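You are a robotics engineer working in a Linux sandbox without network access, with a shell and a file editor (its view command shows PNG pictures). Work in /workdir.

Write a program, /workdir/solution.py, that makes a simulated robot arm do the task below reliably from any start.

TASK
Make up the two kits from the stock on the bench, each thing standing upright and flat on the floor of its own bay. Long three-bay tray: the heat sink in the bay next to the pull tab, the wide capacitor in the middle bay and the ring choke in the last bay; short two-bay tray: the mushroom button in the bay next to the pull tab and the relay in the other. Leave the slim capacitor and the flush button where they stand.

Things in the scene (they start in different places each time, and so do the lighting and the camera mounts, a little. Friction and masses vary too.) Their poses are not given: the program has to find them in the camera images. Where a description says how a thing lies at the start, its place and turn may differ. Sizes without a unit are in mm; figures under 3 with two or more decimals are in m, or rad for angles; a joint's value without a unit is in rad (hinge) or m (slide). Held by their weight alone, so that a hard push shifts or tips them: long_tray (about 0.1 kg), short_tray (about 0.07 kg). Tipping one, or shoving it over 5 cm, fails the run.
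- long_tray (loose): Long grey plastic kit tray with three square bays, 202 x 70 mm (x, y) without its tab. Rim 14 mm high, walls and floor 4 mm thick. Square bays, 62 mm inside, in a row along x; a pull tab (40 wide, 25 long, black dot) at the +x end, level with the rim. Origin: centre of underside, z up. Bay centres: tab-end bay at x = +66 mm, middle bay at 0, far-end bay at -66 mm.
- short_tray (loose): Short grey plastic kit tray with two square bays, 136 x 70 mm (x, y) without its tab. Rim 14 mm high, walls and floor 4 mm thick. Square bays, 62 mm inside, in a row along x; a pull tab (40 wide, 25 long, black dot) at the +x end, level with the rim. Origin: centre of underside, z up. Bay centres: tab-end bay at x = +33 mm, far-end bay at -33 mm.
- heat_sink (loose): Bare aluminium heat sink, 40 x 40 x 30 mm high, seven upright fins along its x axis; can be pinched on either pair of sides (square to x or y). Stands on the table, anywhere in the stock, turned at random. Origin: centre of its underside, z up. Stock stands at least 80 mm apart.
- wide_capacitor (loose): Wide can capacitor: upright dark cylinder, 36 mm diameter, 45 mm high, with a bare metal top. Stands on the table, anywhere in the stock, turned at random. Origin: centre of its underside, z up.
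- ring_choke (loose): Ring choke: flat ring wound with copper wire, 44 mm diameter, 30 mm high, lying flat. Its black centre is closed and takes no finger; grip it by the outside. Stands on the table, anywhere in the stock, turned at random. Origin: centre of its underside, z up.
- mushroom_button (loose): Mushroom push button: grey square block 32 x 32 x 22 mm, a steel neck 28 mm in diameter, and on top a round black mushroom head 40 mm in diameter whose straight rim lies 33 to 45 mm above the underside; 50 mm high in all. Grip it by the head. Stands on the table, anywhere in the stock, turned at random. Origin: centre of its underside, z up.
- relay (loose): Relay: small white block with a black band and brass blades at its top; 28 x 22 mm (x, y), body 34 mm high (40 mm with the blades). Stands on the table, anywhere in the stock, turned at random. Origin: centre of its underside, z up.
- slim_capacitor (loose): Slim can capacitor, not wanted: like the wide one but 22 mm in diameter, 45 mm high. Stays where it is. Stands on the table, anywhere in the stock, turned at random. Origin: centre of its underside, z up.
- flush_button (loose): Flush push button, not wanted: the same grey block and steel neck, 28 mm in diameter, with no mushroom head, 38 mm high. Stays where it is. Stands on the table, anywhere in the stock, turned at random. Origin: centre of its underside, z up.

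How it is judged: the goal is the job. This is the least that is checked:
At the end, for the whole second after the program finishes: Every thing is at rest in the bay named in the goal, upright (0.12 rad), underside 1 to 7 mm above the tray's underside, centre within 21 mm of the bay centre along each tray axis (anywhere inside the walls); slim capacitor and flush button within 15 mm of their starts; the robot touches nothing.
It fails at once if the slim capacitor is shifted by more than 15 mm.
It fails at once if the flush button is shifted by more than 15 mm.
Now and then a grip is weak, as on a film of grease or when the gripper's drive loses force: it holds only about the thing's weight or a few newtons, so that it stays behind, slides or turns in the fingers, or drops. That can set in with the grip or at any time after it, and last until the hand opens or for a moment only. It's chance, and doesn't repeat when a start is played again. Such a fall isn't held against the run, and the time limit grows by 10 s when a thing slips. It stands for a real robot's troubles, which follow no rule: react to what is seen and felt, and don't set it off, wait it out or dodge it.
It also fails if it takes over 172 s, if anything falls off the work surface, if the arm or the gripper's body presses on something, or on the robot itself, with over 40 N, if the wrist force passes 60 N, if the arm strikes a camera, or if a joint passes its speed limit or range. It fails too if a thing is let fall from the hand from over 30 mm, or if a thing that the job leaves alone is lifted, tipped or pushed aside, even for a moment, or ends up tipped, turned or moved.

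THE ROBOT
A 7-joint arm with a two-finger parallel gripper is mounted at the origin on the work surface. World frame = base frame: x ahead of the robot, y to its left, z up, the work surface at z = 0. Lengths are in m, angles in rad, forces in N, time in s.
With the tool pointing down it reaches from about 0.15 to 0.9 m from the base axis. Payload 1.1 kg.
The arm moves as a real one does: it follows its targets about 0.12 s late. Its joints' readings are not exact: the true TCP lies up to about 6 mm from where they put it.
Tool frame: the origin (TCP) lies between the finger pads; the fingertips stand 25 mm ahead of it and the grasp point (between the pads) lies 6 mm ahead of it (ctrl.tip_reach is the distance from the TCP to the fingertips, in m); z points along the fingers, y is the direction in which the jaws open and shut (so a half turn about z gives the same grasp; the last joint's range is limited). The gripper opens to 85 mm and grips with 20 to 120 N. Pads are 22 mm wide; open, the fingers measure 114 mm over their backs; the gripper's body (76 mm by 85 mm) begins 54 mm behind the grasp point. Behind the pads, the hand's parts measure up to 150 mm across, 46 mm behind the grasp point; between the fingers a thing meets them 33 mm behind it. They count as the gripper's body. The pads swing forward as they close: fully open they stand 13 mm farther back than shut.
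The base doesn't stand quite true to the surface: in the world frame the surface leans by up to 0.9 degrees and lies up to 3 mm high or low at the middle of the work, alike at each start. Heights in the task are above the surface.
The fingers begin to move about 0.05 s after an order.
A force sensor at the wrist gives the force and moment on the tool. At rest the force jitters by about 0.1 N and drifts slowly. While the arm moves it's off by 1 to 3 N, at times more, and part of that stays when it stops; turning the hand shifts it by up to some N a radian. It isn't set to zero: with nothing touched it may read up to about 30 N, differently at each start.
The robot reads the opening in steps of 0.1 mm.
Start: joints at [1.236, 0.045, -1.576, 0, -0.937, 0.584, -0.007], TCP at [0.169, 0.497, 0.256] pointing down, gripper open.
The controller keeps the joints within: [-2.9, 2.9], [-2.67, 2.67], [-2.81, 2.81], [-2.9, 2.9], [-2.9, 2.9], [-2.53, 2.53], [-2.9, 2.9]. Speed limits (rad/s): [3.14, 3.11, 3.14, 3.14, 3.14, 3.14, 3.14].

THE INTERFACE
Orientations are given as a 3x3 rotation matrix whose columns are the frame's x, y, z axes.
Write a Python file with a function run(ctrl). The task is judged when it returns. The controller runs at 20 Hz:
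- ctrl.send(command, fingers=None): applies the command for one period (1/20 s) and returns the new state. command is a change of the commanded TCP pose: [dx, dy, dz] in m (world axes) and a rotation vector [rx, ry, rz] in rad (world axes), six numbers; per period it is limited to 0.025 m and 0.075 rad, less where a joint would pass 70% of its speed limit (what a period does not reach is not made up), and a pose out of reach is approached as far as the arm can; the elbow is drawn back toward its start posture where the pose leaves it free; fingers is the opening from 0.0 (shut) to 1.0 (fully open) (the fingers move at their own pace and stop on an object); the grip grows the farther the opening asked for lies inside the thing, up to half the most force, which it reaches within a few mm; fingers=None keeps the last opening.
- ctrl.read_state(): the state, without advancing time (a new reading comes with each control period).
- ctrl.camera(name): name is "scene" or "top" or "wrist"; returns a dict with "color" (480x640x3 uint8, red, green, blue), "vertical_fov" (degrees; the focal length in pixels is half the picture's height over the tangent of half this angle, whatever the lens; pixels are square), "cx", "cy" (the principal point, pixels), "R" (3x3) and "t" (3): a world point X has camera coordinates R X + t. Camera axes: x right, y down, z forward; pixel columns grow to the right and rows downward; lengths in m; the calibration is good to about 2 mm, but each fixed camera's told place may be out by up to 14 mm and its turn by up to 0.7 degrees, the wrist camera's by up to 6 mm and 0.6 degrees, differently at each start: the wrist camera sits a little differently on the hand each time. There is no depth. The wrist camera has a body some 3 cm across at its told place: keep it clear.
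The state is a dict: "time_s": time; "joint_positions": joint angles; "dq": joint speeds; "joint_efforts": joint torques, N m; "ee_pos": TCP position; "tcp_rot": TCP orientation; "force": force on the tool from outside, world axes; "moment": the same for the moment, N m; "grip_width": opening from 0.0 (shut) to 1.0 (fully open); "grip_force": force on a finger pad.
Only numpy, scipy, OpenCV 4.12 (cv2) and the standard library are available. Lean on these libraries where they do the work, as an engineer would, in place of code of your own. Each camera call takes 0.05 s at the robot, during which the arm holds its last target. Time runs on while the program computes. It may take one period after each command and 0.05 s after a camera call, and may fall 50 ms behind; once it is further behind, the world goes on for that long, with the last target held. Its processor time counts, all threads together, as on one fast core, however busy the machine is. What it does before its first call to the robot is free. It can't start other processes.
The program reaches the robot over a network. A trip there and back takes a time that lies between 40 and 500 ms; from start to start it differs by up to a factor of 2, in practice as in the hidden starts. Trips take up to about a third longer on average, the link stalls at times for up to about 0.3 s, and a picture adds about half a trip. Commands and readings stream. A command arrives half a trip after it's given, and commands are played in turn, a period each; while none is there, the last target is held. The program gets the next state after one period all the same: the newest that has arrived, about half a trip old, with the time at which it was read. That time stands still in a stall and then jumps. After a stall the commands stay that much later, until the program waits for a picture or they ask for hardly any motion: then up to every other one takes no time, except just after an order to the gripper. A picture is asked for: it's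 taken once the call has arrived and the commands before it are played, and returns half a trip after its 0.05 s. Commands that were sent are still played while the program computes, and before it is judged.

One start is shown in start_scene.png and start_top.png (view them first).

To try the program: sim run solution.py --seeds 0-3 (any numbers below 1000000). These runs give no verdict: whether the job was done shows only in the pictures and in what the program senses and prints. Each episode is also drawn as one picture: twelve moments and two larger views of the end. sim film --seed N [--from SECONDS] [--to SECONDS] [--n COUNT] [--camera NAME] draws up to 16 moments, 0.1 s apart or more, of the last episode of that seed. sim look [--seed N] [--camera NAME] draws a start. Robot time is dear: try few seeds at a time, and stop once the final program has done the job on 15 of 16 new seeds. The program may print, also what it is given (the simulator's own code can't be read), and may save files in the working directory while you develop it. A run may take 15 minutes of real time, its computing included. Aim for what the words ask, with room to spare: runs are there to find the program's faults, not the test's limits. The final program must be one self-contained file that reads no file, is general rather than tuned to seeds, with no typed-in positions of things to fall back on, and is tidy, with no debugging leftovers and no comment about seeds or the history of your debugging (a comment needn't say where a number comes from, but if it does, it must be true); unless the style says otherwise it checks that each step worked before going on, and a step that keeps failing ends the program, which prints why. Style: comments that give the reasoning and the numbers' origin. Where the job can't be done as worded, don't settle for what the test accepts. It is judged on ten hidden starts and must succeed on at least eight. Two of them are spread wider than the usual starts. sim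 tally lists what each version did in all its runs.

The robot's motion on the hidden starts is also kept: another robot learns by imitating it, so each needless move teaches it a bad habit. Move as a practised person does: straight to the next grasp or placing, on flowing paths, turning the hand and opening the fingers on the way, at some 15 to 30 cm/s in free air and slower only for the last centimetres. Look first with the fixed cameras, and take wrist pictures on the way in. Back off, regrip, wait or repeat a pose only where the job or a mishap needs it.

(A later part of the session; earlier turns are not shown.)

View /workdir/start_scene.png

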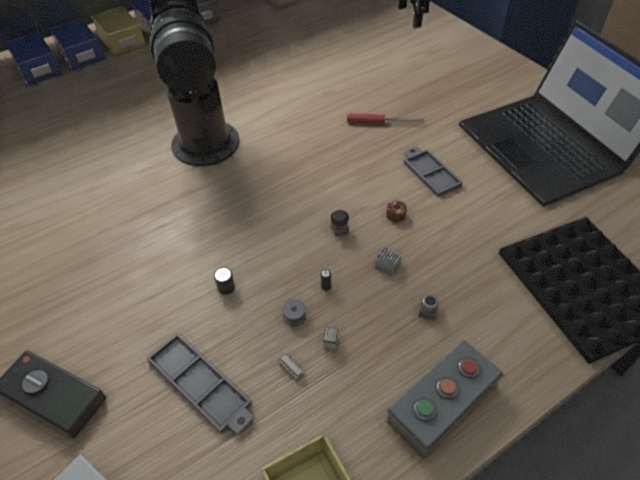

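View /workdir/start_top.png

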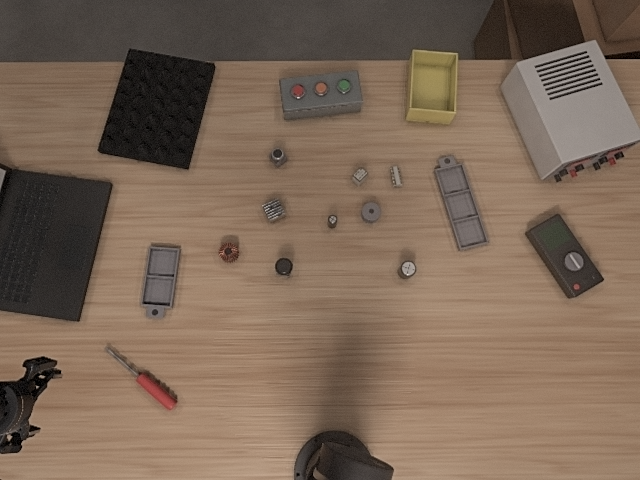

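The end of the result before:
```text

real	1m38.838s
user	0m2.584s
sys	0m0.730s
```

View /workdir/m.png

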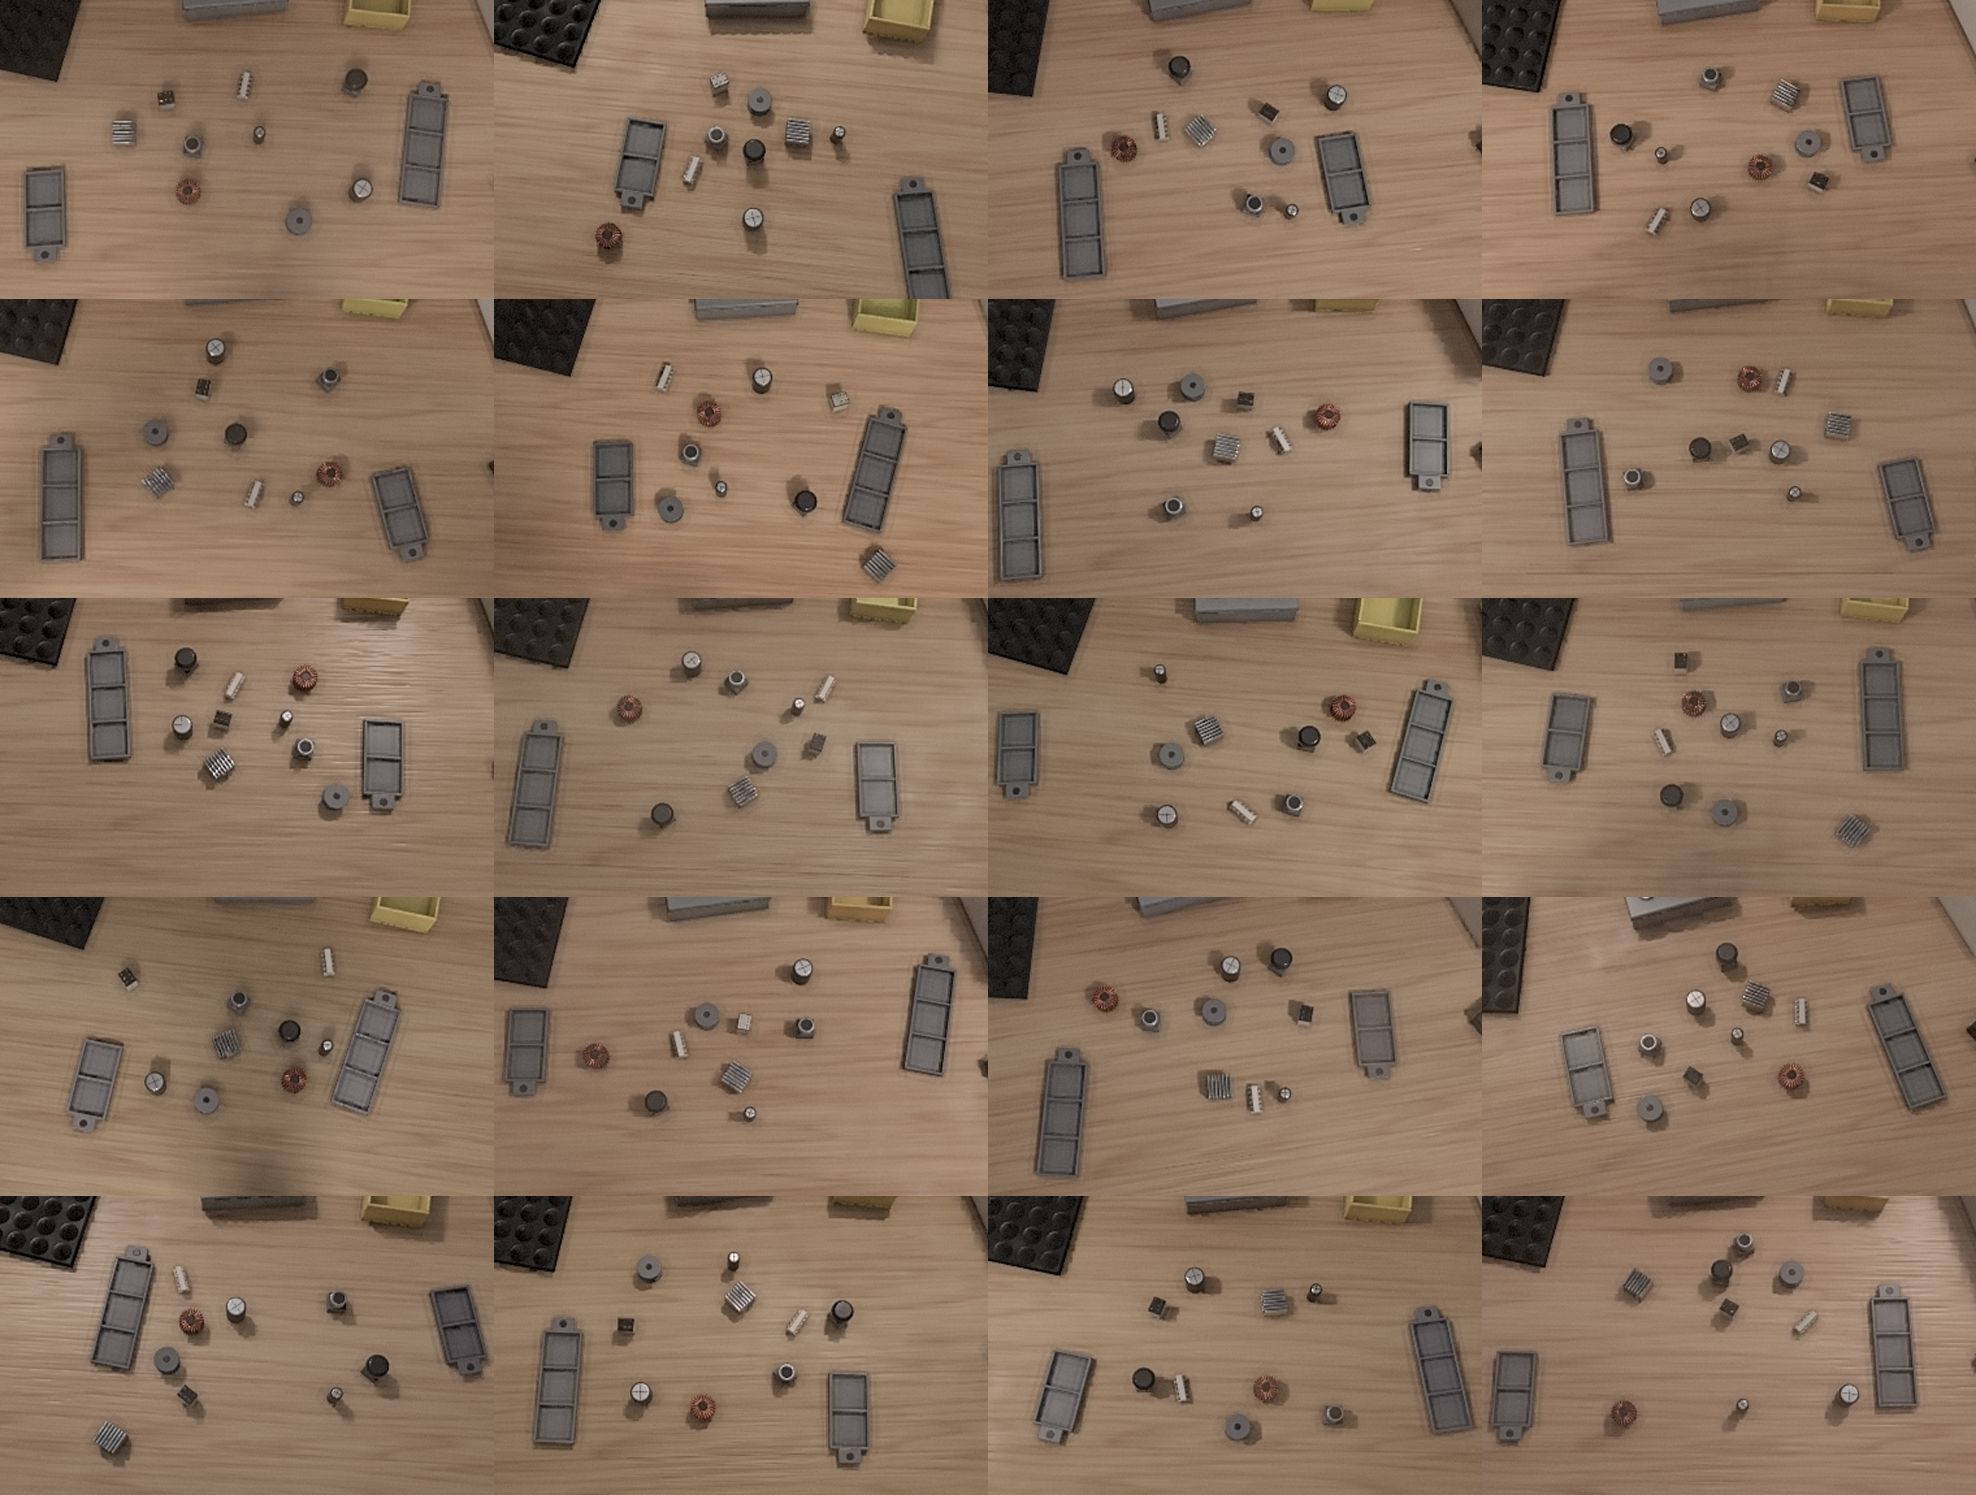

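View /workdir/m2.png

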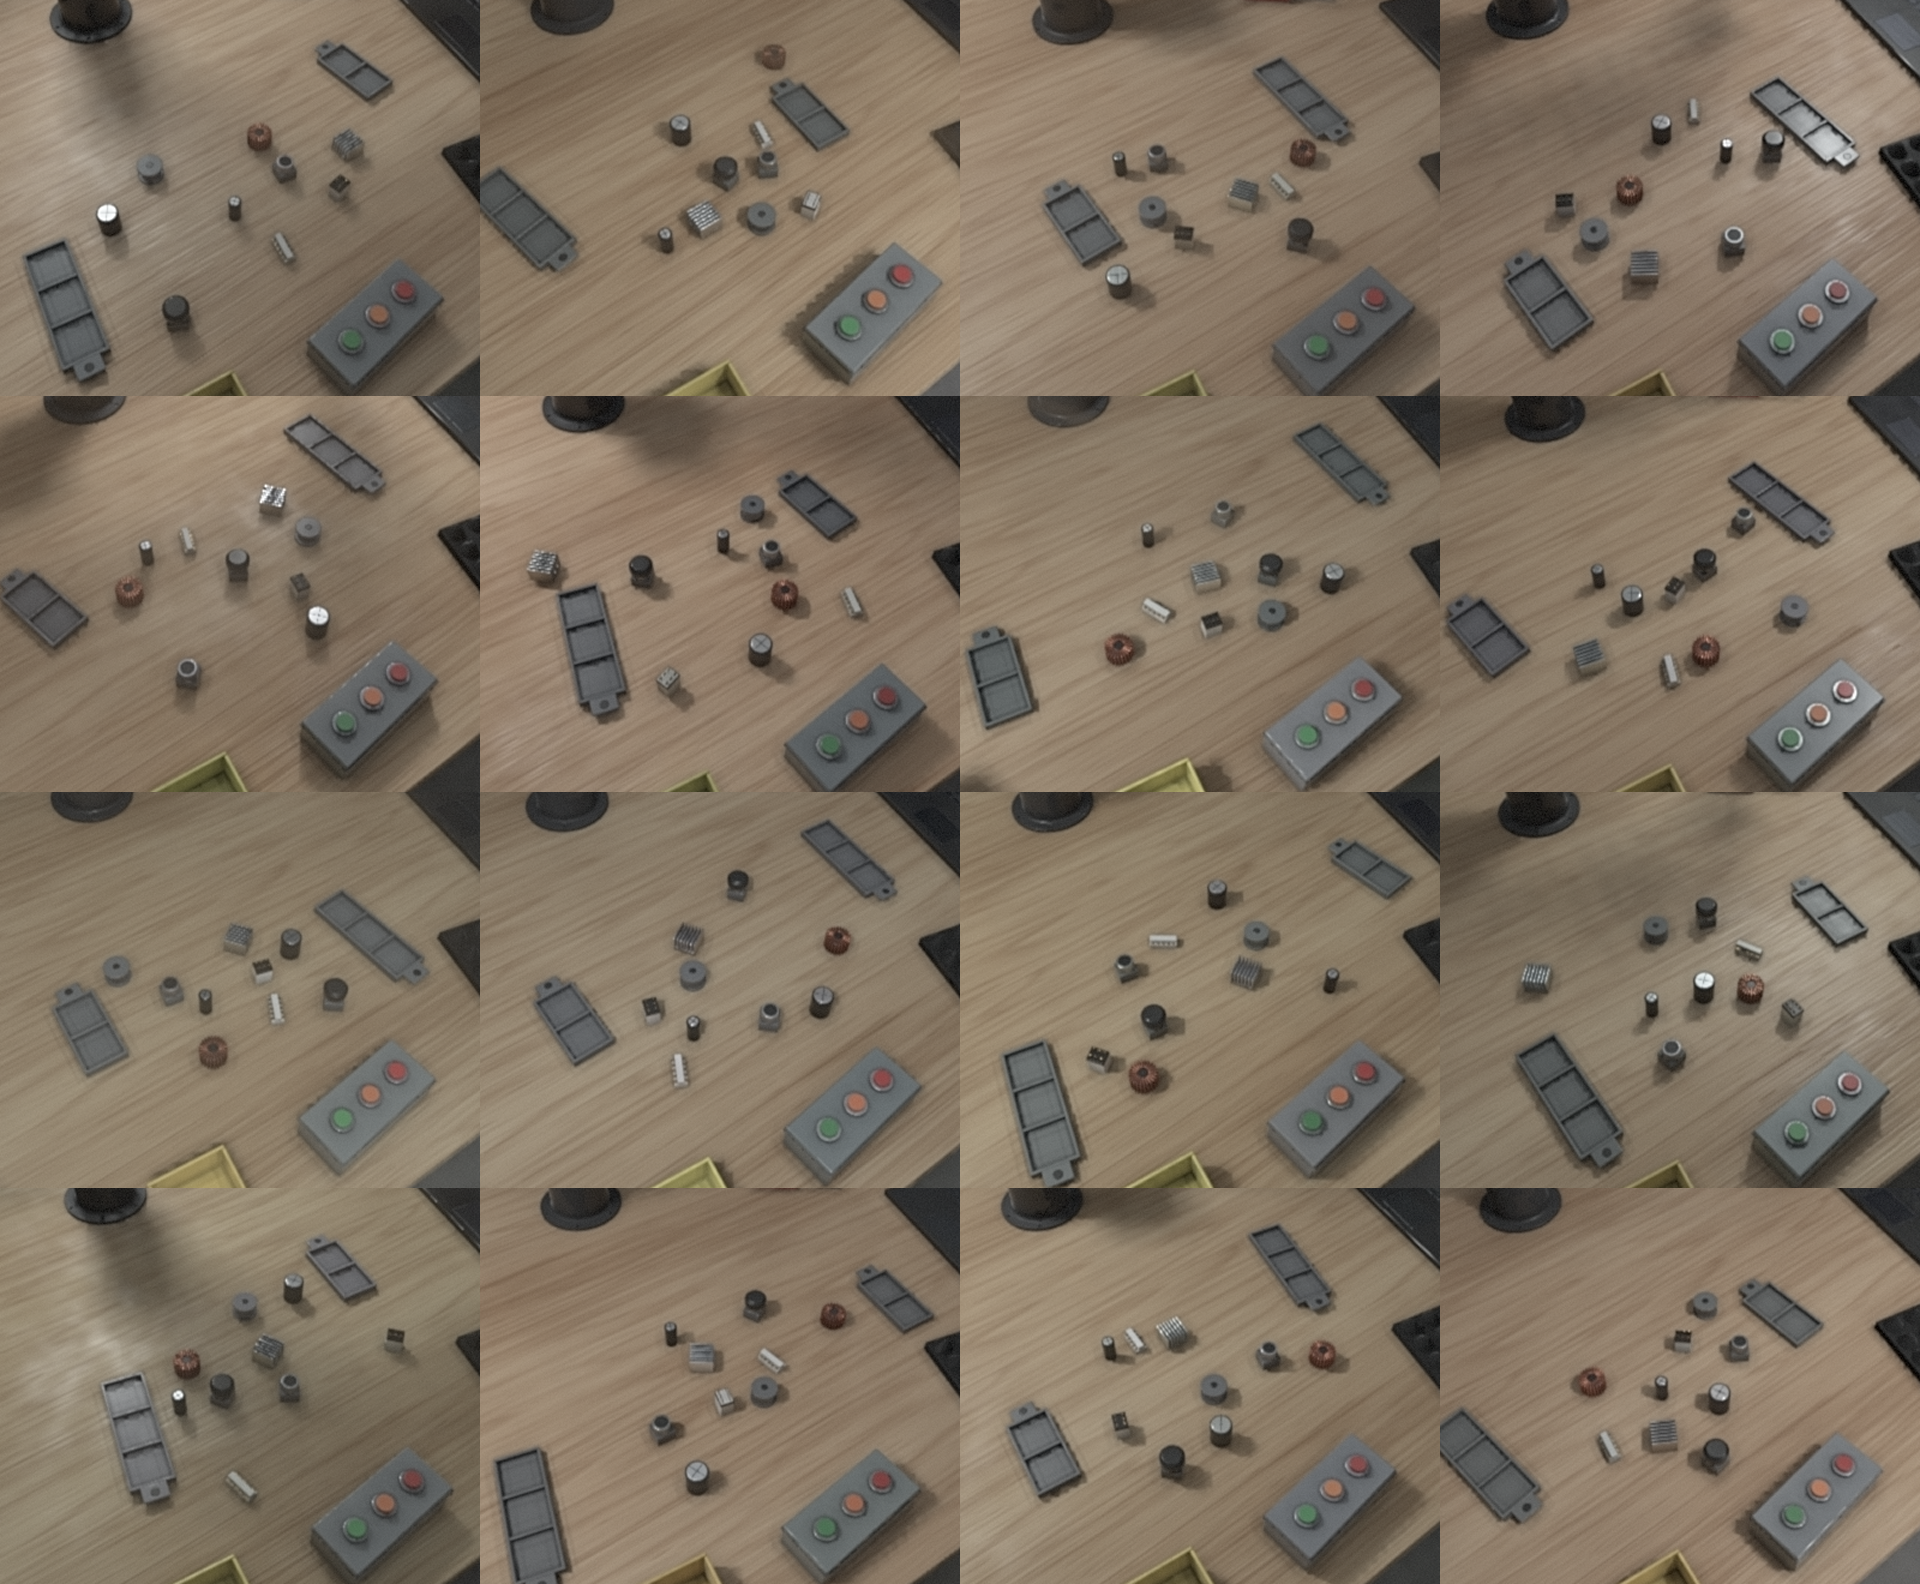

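```bash
cd /workdir; cat > calib_looks.py <<'E'
import cv2,numpy as np,pickle,glob,os
D=pickle.load(open(sorted(glob.glob('data/probe*'))[0],'rb'))
ref={n:c for n,c,s in D['pics'][:2]}
sift=cv2.SIFT_create(contrastThreshold=0.008)
cl=cv2.createCLAHE(3,(6,6))
def feat(rgb): return sift.detectAndCompute(cl.apply(cv2.cvtColor(rgb,cv2.COLOR_RGB2GRAY)),None)
out=pickle.load(open('looks/cams.pkl','rb')) if os.path.exists('looks/cams.pkl') else {}
for n,c in ref.items():
    f=240/np.tan(np.radians(c['vertical_fov'])/2);K=np.array([[f,0,c['cx']],[0,f,c['cy']],[0,0,1]])
    k0,d0=feat(c['color']);C=-c['R'].T@c['t']
    for fn in sorted(glob.glob(f'looks/{n}_*.png')):
        s=int(fn.split('_')[1][:-4])
        if (n,s) in out: continue
        im=cv2.imread(fn)[...,::-1].copy();k,d=feat(im)
        m=[a for a,b in cv2.BFMatcher().knnMatch(d0,d,2) if a.distance<.8*b.distance]
        p0=np.array([k0[a.queryIdx].pt for a in m]);p=np.array([k[a.trainIdx].pt for a in m])
        r=np.c_[p0,np.ones(len(p0))]@np.linalg.inv(K).T@c['R'];X=C+r*((0.005-C[2])/r[:,2:])
        ok,rv,t,inl=cv2.solvePnPRansac(X,p,K,None,cv2.Rodrigues(c['R'])[0],c['t'].reshape(3,1).copy(),True,2000,2.0)
        R=cv2.Rodrigues(rv)[0];t=t.ravel()
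        print(n,s,len(m),len(inl) if ok else 0,(-R.T@t).round(3))
        out[n,s]=dict(c,color=im,R=R,t=t)
pickle.dump(out,open('looks/cams.pkl','wb'))
E
python3 calib_looks.py | awk 'NR%3==0'
python3 -c "
import cv2,numpy as np
im=[cv2.imread(f'looks/wrist_{i}.png')[290:420,120:520] for i in range(12)]
im=[cv2.resize(i,None,fx=1.6,fy=1.6,interpolation=cv2.INTER_CUBIC) for i in im]
cv2.imwrite('m.png',np.vstack([np.hstack(im[i:i+3]) for i in range(0,12,3)]))"
```

View /workdir/m.png

```text
top 10 272 0 [0.261 0.026 1.153]
top 13 237 0 [0.261 0.026 1.153]
top 16 201 0 [0.261 0.026 1.153]
top 19 199 9 [-371612.669  729972.729  299540.11 ]
top 21 194 0 [0.261 0.026 1.153]
top 24 224 0 [0.261 0.026 1.153]
top 27 190 12 [-339327.03   704086.438  259008.945]
top 3 223 0 [0.261 0.026 1.153]
top 32 258 0 [0.261 0.026 1.153]
top 35 188 0 [0.261 0.026 1.153]
top 38 187 0 [0.261 0.026 1.153]
top 5 342 16 [0.437 0.013 1.24 ]
top 8 206 0 [0.261 0.026 1.153]
scene 1 278 5 [ 1.219 -0.326  0.987]
scene 12 180 7 [  691807.344 -1023736.45    622251.928]
scene 15 188 0 [ 1.074 -0.351  0.937]
scene 18 203 0 [ 1.074 -0.351  0.937]
scene 20 196 0 [ 1.074 -0.351  0.937]
scene 23 198 0 [ 1.074 -0.351  0.937]
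scene 26 218 0 [ 1.074 -0.351  0.937]
scene 29 208 0 [ 1.074 -0.351  0.937]
scene 31 178 0 [ 1.074 -0.351  0.937]
scene 34 188 7 [  311998.165 -1056056.251   639791.615]
scene 37 439 10 [ 1.118 -0.321  0.825]
scene 4 229 0 [ 1.074 -0.351  0.937]
scene 7 221 0 [ 1.074 -0.351  0.937]
```

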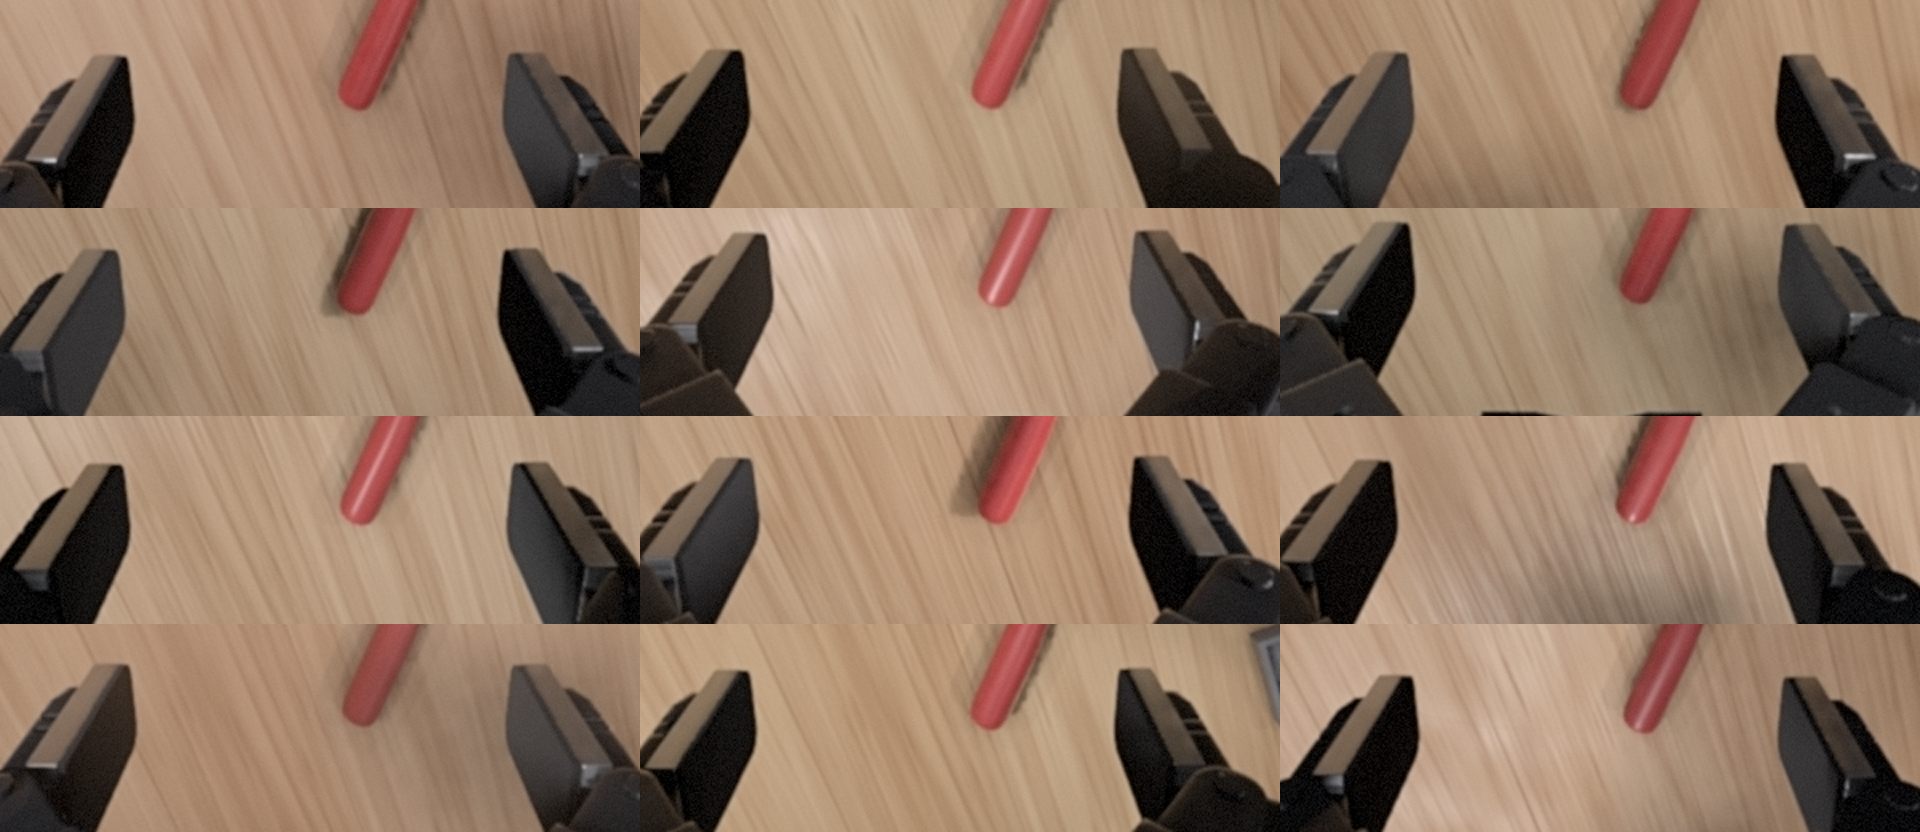

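```bash
cd /workdir; rm looks/cams.pkl; cat > snap.py <<'E'
import numpy as np, pickle, time
def run(ctrl):
    D={n:ctrl.camera(n) for n in ('top','scene','wrist')}
    D['s']=ctrl.read_state()
    fn='data/snap_%d.pkl'%int(time.time()*1e6)
    pickle.dump(D,open(fn,'wb')); print('FILE',fn)
E
sim run snap.py --seeds 1-16 > snap.log; grep -E "^seed.*ran|FILE" snap.log | paste - - | awk '{gsub(":","",$2); print $2,$4; system("mv "$NF" data/start_"$2".pkl")}' | xargs
python3 -c "
import pickle,numpy as np,glob
from scipy.spatial.transform import Rotation as Rot
np.set_printoptions(precision=4,suppress=True,linewidth=200)
D=pickle.load(open(glob.glob('data/probe*')[0],'rb'))
d={n:c for n,c,s in D['pics'][:3]};d['s']=D['pics'][2][2];pickle.dump(d,open('data/start_0.pkl','wb'))
for i in range(17):
  d=pickle.load(open(f'data/start_{i}.pkl','rb'));s=d['s'];c=d['wrist']
  C=lambda c:-c['R'].T@c['t']
  print(i,C(d['top']),C(d['scene']),s['tcp_rot'].T@(C(c)-s['ee_pos']),Rot.from_matrix(s['tcp_rot'].T@c['R'].T).as_euler('ZXY',degrees=True),[round(d[n][k],1) for n in ('top','wrist') for k in ('vertical_fov','cx','cy')],s['ee_pos'])
"
```

```text
1 (2.3 2 (2.63 3 (2.35 4 (2.58 5 (2.65 6 (2.73 7 (2.37 8 (2.41 9 (2.48 10 (2.12 11 (2.72 12 (2.52 13 (2.11 14 (2.43 15 (2.19 16 (2.58
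0 [0.2606 0.0264 1.1529] [ 1.0741 -0.3507  0.9371] [ 0.0815  0.0028 -0.1185] [ 89.9247 -18.4486   0.0885] [50.2, 313.7, 241.8, 61.9, 322.5, 236.4] [0.1684 0.4968 0.2556]
1 [0.2324 0.0397 1.1684] [ 1.0804 -0.372   0.8926] [ 0.0815  0.0028 -0.1185] [ 89.924  -18.449    0.0883] [50.2, 313.7, 241.8, 61.9, 322.5, 236.4] [0.1684 0.4968 0.2556]
2 [0.2508 0.0523 1.1842] [ 1.0901 -0.3367  0.914 ] [ 0.0815  0.0028 -0.1185] [ 89.925  -18.4486   0.0882] [50.2, 313.7, 241.8, 61.9, 322.5, 236.4] [0.1684 0.4968 0.2556]
3 [0.2639 0.0368 1.181 ] [ 1.0925 -0.3517  0.9167] [ 0.0815  0.0028 -0.1185] [ 89.9241 -18.4501   0.0886] [50.2, 313.7, 241.8, 61.9, 322.5, 236.4] [0.1684 0.4968 0.2556]
4 [0.2366 0.0262 1.166 ] [ 1.0884 -0.3292  0.9237] [ 0.0816  0.0028 -0.1185] [ 89.9245 -18.4465   0.0883] [50.2, 313.7, 241.8, 61.9, 322.5, 236.4] [0.1684 0.4968 0.2556]
5 [0.2482 0.0483 1.157 ] [ 1.0842 -0.3586  0.9211] [ 0.0815  0.0028 -0.1185] [ 89.9241 -18.4503   0.0884] [50.2, 313.7, 241.8, 61.9, 322.5, 236.4] [0.1684 0.4968 0.2556]
6 [0.2716 0.0243 1.1648] [ 1.0778 -0.3515  0.929 ] [ 0.0816  0.0028 -0.1185] [ 89.9251 -18.4492   0.088 ] [50.2, 313.7, 241.8, 61.9, 322.5, 236.4] [0.1684 0.4968 0.2556]
7 [0.2294 0.0266 1.1533] [ 1.064  -0.3595  0.8943] [ 0.0815  0.0028 -0.1185] [ 89.9239 -18.4504   0.088 ] [50.2, 313.7, 241.8, 61.9, 322.5, 236.4] [0.1684 0.4968 0.2556]
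8 [0.2677 0.0417 1.1713] [ 1.1104 -0.3473  0.8928] [ 0.0815  0.0028 -0.1185] [ 89.924  -18.4496   0.0879] [50.2, 313.7, 241.8, 61.9, 322.5, 236.4] [0.1684 0.4968 0.2556]
9 [0.2529 0.0411 1.1763] [ 1.0765 -0.3393  0.9061] [ 0.0815  0.0028 -0.1185] [ 89.9247 -18.4503   0.0884] [50.2, 313.7, 241.8, 61.9, 322.5, 236.4] [0.1684 0.4969 0.2556]
10 [0.275  0.0247 1.1782] [ 1.0774 -0.3385  0.9193] [ 0.0815  0.0028 -0.1185] [ 89.9257 -18.45     0.0879] [50.2, 313.7, 241.8, 61.9, 322.5, 236.4] [0.1684 0.4968 0.2556]
11 [0.2401 0.029  1.1816] [ 1.0672 -0.3321  0.9162] [ 0.0815  0.0028 -0.1185] [ 89.9251 -18.4482   0.0873] [50.2, 313.7, 241.8, 61.9, 322.5, 236.4] [0.1684 0.4968 0.2556]
12 [0.2517 0.0468 1.1606] [ 1.0784 -0.3386  0.9257] [ 0.0815  0.0028 -0.1185] [ 89.9241 -18.4488   0.0878] [50.2, 313.7, 241.8, 61.9, 322.5, 236.4] [0.1684 0.4968 0.2556]
13 [0.2725 0.037  1.1804] [ 1.0952 -0.345   0.9211] [ 0.0816  0.0028 -0.1185] [ 89.9249 -18.4483   0.0882] [50.2, 313.7, 241.8, 61.9, 322.5, 236.4] [0.1684 0.4968 0.2556]
14 [0.2674 0.044  1.1692] [ 1.0904 -0.3545  0.9115] [ 0.0815  0.0028 -0.1185] [ 89.9256 -18.4496   0.089 ] [50.2, 313.7, 241.8, 61.9, 322.5, 236.4] [0.1684 0.4968 0.2556]
15 [0.2493 0.0403 1.179 ] [ 1.0731 -0.374   0.9   ] [ 0.0815  0.0028 -0.1185] [ 89.9255 -18.4506   0.0884] [50.2, 313.7, 241.8, 61.9, 322.5, 236.4] [0.1684 0.4969 0.2556]
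16 [0.2411 0.0158 1.1738] [ 1.1006 -0.3474  0.8985] [ 0.0815  0.0028 -0.1185] [ 89.9242 -18.4487   0.0877] [50.2, 313.7, 241.8, 61.9, 322.5, 236.4] [0.1684 0.4968 0.2556]
```

```bash
cd /workdir; cat > t1.py <<'E'
import cv2,numpy as np,pickle,glob
np.set_printoptions(precision=1,suppress=True,linewidth=200)
L=lambda i:pickle.load(open(f'data/start_{i}.pkl','rb'))
d=L(0);c=d['wrist'];s=d['s']
f=240/np.tan(np.radians(c['vertical_fov'])/2)
P=np.array([[x,y,z] for y in(-.0425,.0425) for x,z in((.011,.012),(-.011,.012),(.011,-.0255))])
X=(P@s['tcp_rot'].T+s['ee_pos'])@c['R'].T+c['t'];print(X[:,:2]/X[:,2:]*f+[c['cx'],c['cy']])
im=c['color'][...,::-1]
a=np.hstack([cv2.resize(im[310:440,x:x+130],None,fx=7,fy=7,interpolation=cv2.INTER_CUBIC) for x in(100,410)])
cv2.imwrite('m2.png',a)
rows=[]
def maps(rgb):
    bg=cv2.resize(cv2.medianBlur(cv2.resize(rgb,None,fx=.25,fy=.25,interpolation=cv2.INTER_AREA),21),(640,480)).astype('f')
    q=np.log((cv2.GaussianBlur(rgb.astype('f'),(0,0),.7)+6)/(bg+6))
    w=np.log((bg[...,0]+6)/(bg[...,2]+6))
    return (q[...,2]-q[...,0])/np.maximum(w,.15), q[...,0]-q[...,1], q.mean(2)
for i,n in((0,'top'),(14,'top'),(6,'scene'),(9,'scene')):
    rgb=L(i)[n]['color'];g,r,l=maps(rgb)
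    t=lambda a:cv2.cvtColor(np.clip(a*255,0,255).astype('u1'),cv2.COLOR_GRAY2BGR)
    rows.append(np.hstack([x[120:400,110:590] for x in(rgb[...,::-1],t(g),t(r*3),t(l/2+.5))]))
cv2.imwrite('m.png',np.vstack(rows))
E
python3 t1.py
```

View /workdir/m.png

View /workdir/m2.png

```text
[[197.4 306.4]
 [203.  357.8]
 [157.4 371.9]
 [430.3 306.6]
 [425.3 357.9]
 [465.1 372.1]]
```

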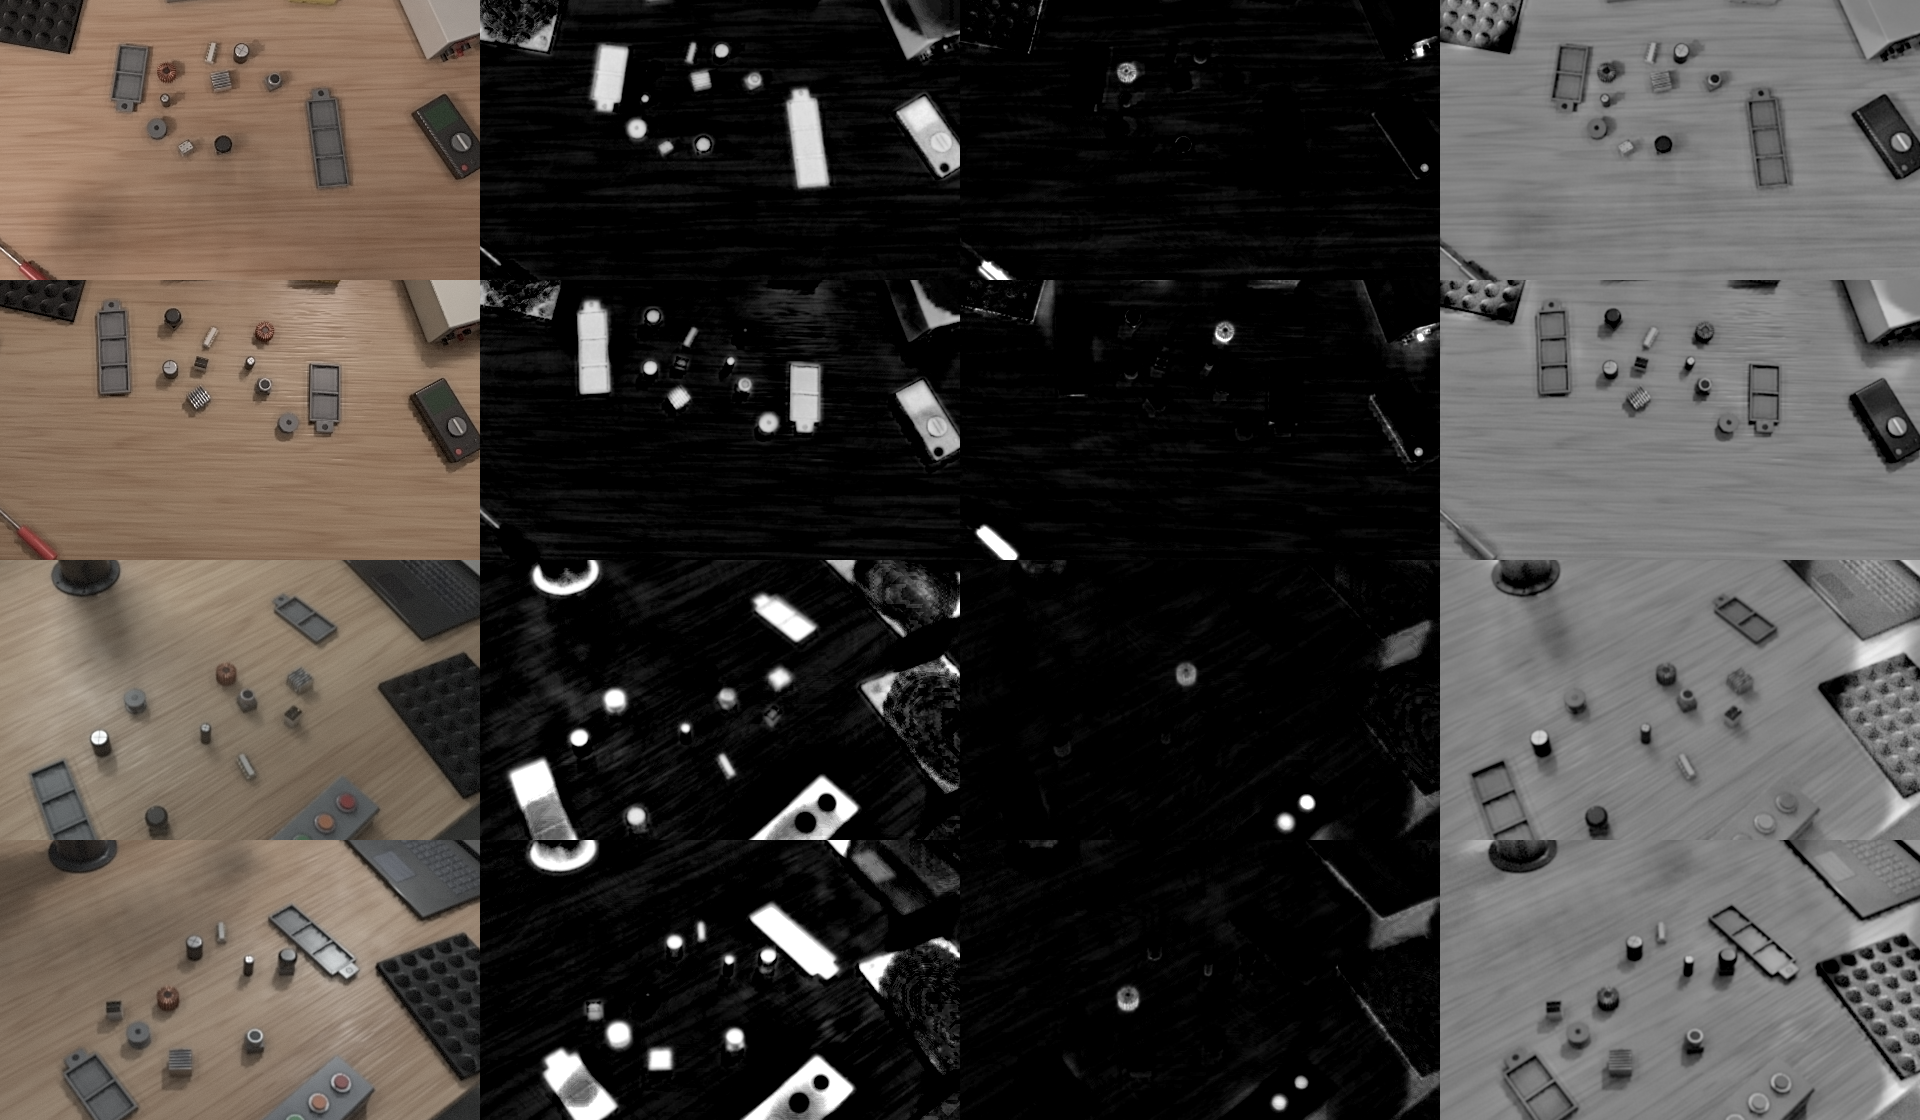

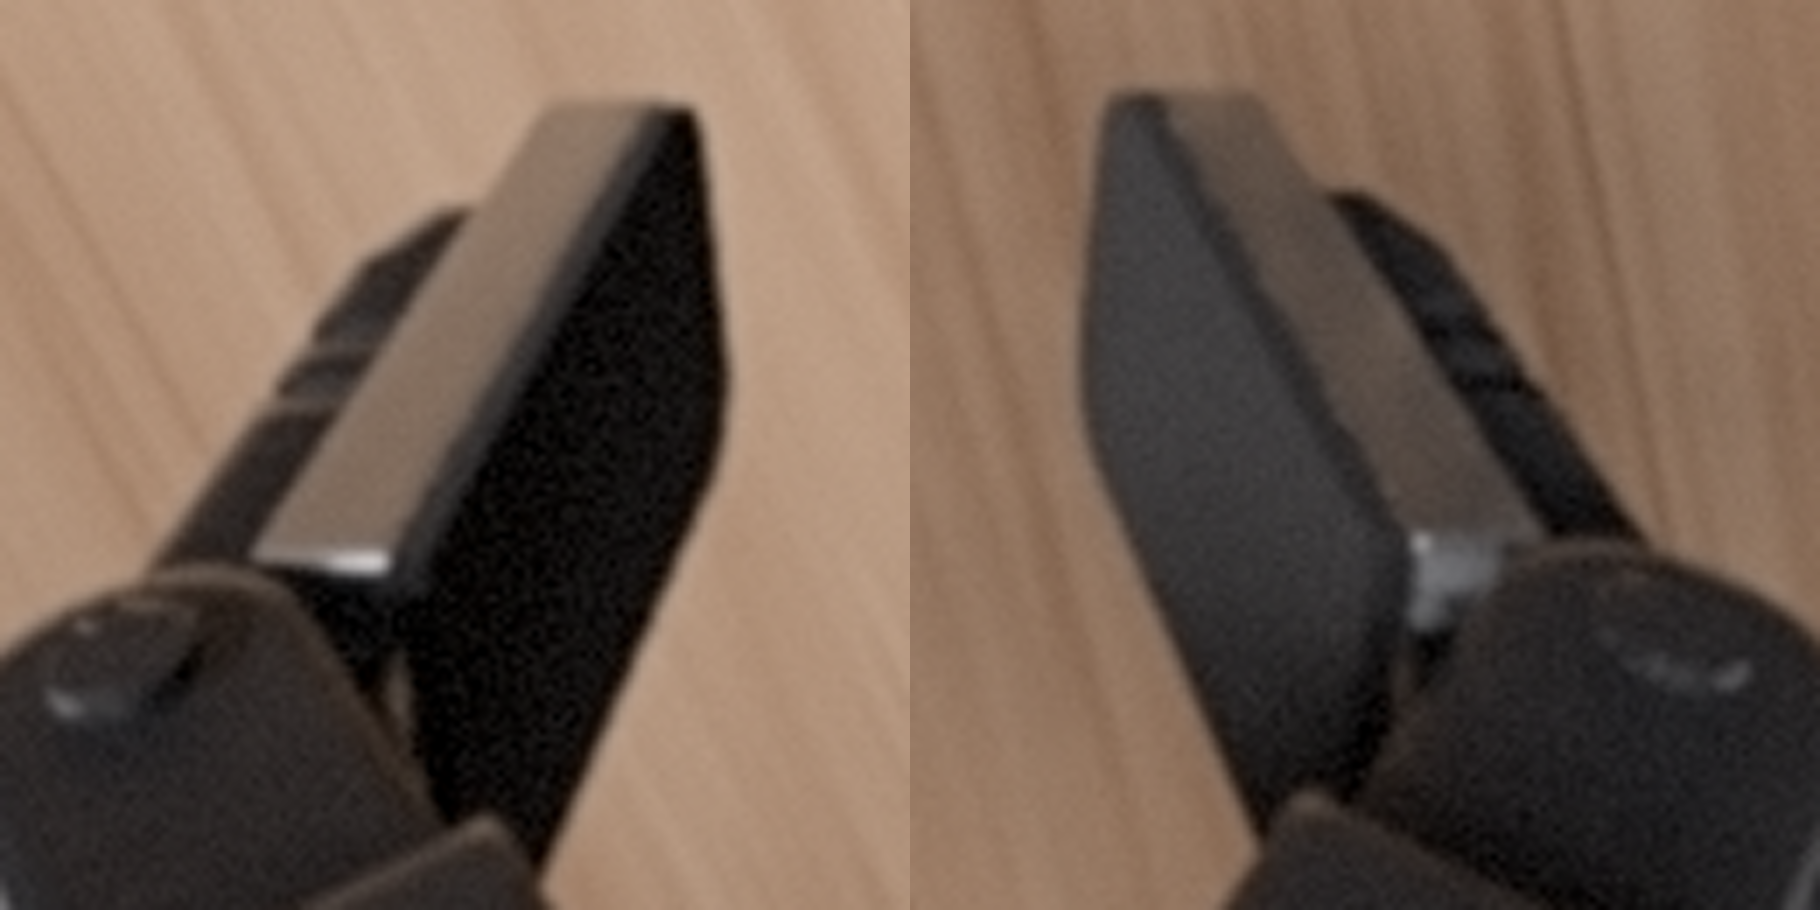

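```bash
cd /workdir; (for s in $(seq 40 139); do f=$(sim look --seed $s --camera top | awk '{print $2}'); mv $f looks/top_$s.png; done)
cat > vis0.py <<'E'
import cv2, numpy as np
from scipy import ndimage
from scipy.optimize import linear_sum_assignment, least_squares
from scipy.spatial.transform import Rotation

def turn(yaw):
    c,s=np.cos(yaw),np.sin(yaw)
    return np.array([[c,-s,0],[s,c,0],[0,0,1.]])

class View:
    def __init__(self, shot):
        self.rgb=shot['color']; self.R=np.array(shot['R']); self.t=np.array(shot['t'])
        h,w=self.rgb.shape[:2]
        f=h/2/np.tan(np.radians(shot['vertical_fov'])/2)
        self.K=np.array([[f,0,shot['cx']],[0,f,shot['cy']],[0,0,1]])
        log=cv2.log(self.rgb.astype(np.float32)+6)
        small=cv2.resize(log,(w//8,h//8),interpolation=cv2.INTER_AREA)
        warm=small[...,0]-small[...,2]; red=small[...,0]-small[...,1]
        wood=(warm>.2)&(red>.02)&(red<.7*warm)&(small[...,1]>4.1)
        wood&=warm>.65*np.median(warm[wood])
        wood=cv2.erode(wood.astype(np.float32),np.ones((2,2)))
        blur=lambda a:cv2.GaussianBlur(a,(0,0),3)
        mean=np.median(small[wood>0],axis=0)
        bench=(blur(small*wood[...,None])+.01*mean)/(blur(wood)[...,None]+.01)
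        bench=cv2.resize(bench,(w,h))
        d=log-bench
        grey=(d[...,2]-d[...,0])/(bench[...,0]-bench[...,2])
        self.maps=cv2.merge([grey,d[...,0]-d[...,1],(d[...,0]+d[...,1]+d[...,2])/3])
    def project(self,X):
        p=(X@self.R.T+self.t)@self.K.T
        return p[...,:2]/p[...,2:]
    def plan(self,corner,z,shape,step,img=None):
        A=self.R@np.array([[0,step,corner[0]],[step,0,corner[1]],[0,0,z]])
        A[:,2]+=self.t
        return cv2.warpPerspective(self.maps if img is None else img,self.K@A,shape[::-1],flags=cv2.INTER_LINEAR|cv2.WARP_INVERSE_MAP)
def disc(d): return cv2.getStructuringElement(cv2.MORPH_ELLIPSE,(d,d))
CORNER=np.array([.2,-.56]);SHAPE=(320,560);STEP=.002
def blobs(v):
    m=v.plan(CORNER,.035,SHAPE,STEP)
    g,r,l=cv2.split(cv2.GaussianBlur(m,(0,0),.8))
    solid=np.maximum.reduce([g/.6,r/.2,(-l-.3)/.5]).clip(0,1)
    mask=cv2.morphologyEx((solid>.7).astype('u1'),cv2.MORPH_CLOSE,disc(3))
    mask=ndimage.binary_fill_holes(mask).astype('u1')
    big=cv2.morphologyEx(mask,cv2.MORPH_OPEN,disc(29))
    return m,solid,mask,big
E
cat > common.py <<'E'
import pickle,cv2,numpy as np,os
np.set_printoptions(precision=3,suppress=True,linewidth=200)
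L=lambda i:pickle.load(open(f'data/start_{i}.pkl','rb'))
from scipy.spatial.transform import Rotation as Rot
_c=[L(i)['top'] for i in range(17)]
_R=Rot.from_matrix([c['R'] for c in _c]).mean().as_matrix();_C=np.mean([-c['R'].T@c['t'] for c in _c],0)
def top(i):
    if i<17: return _c[i]
    return dict(_c[0],color=cv2.imread(f'looks/top_{i}.png')[...,::-1].copy(),R=_R,t=-_R@_C)
def grid(ims,n,fn='m.png'):
    ims=list(ims)
    while len(ims)%n: ims.append(ims[0]*0)
    cv2.imwrite(fn,np.vstack([np.hstack(ims[i:i+n]) for i in range(0,len(ims),n)]))
E
cat > t2.py <<'E'
from common import *; from vis0 import *
o=[]
for i in range(16):
    v=View(top(i));m,s,mask,big=blobs(v)
    o.append(np.dstack([s*255,s*255*(1-big*.5),mask*255.]).astype('u1'))
grid(o,4)
E
python3 t2.py
```

View /workdir/m.png

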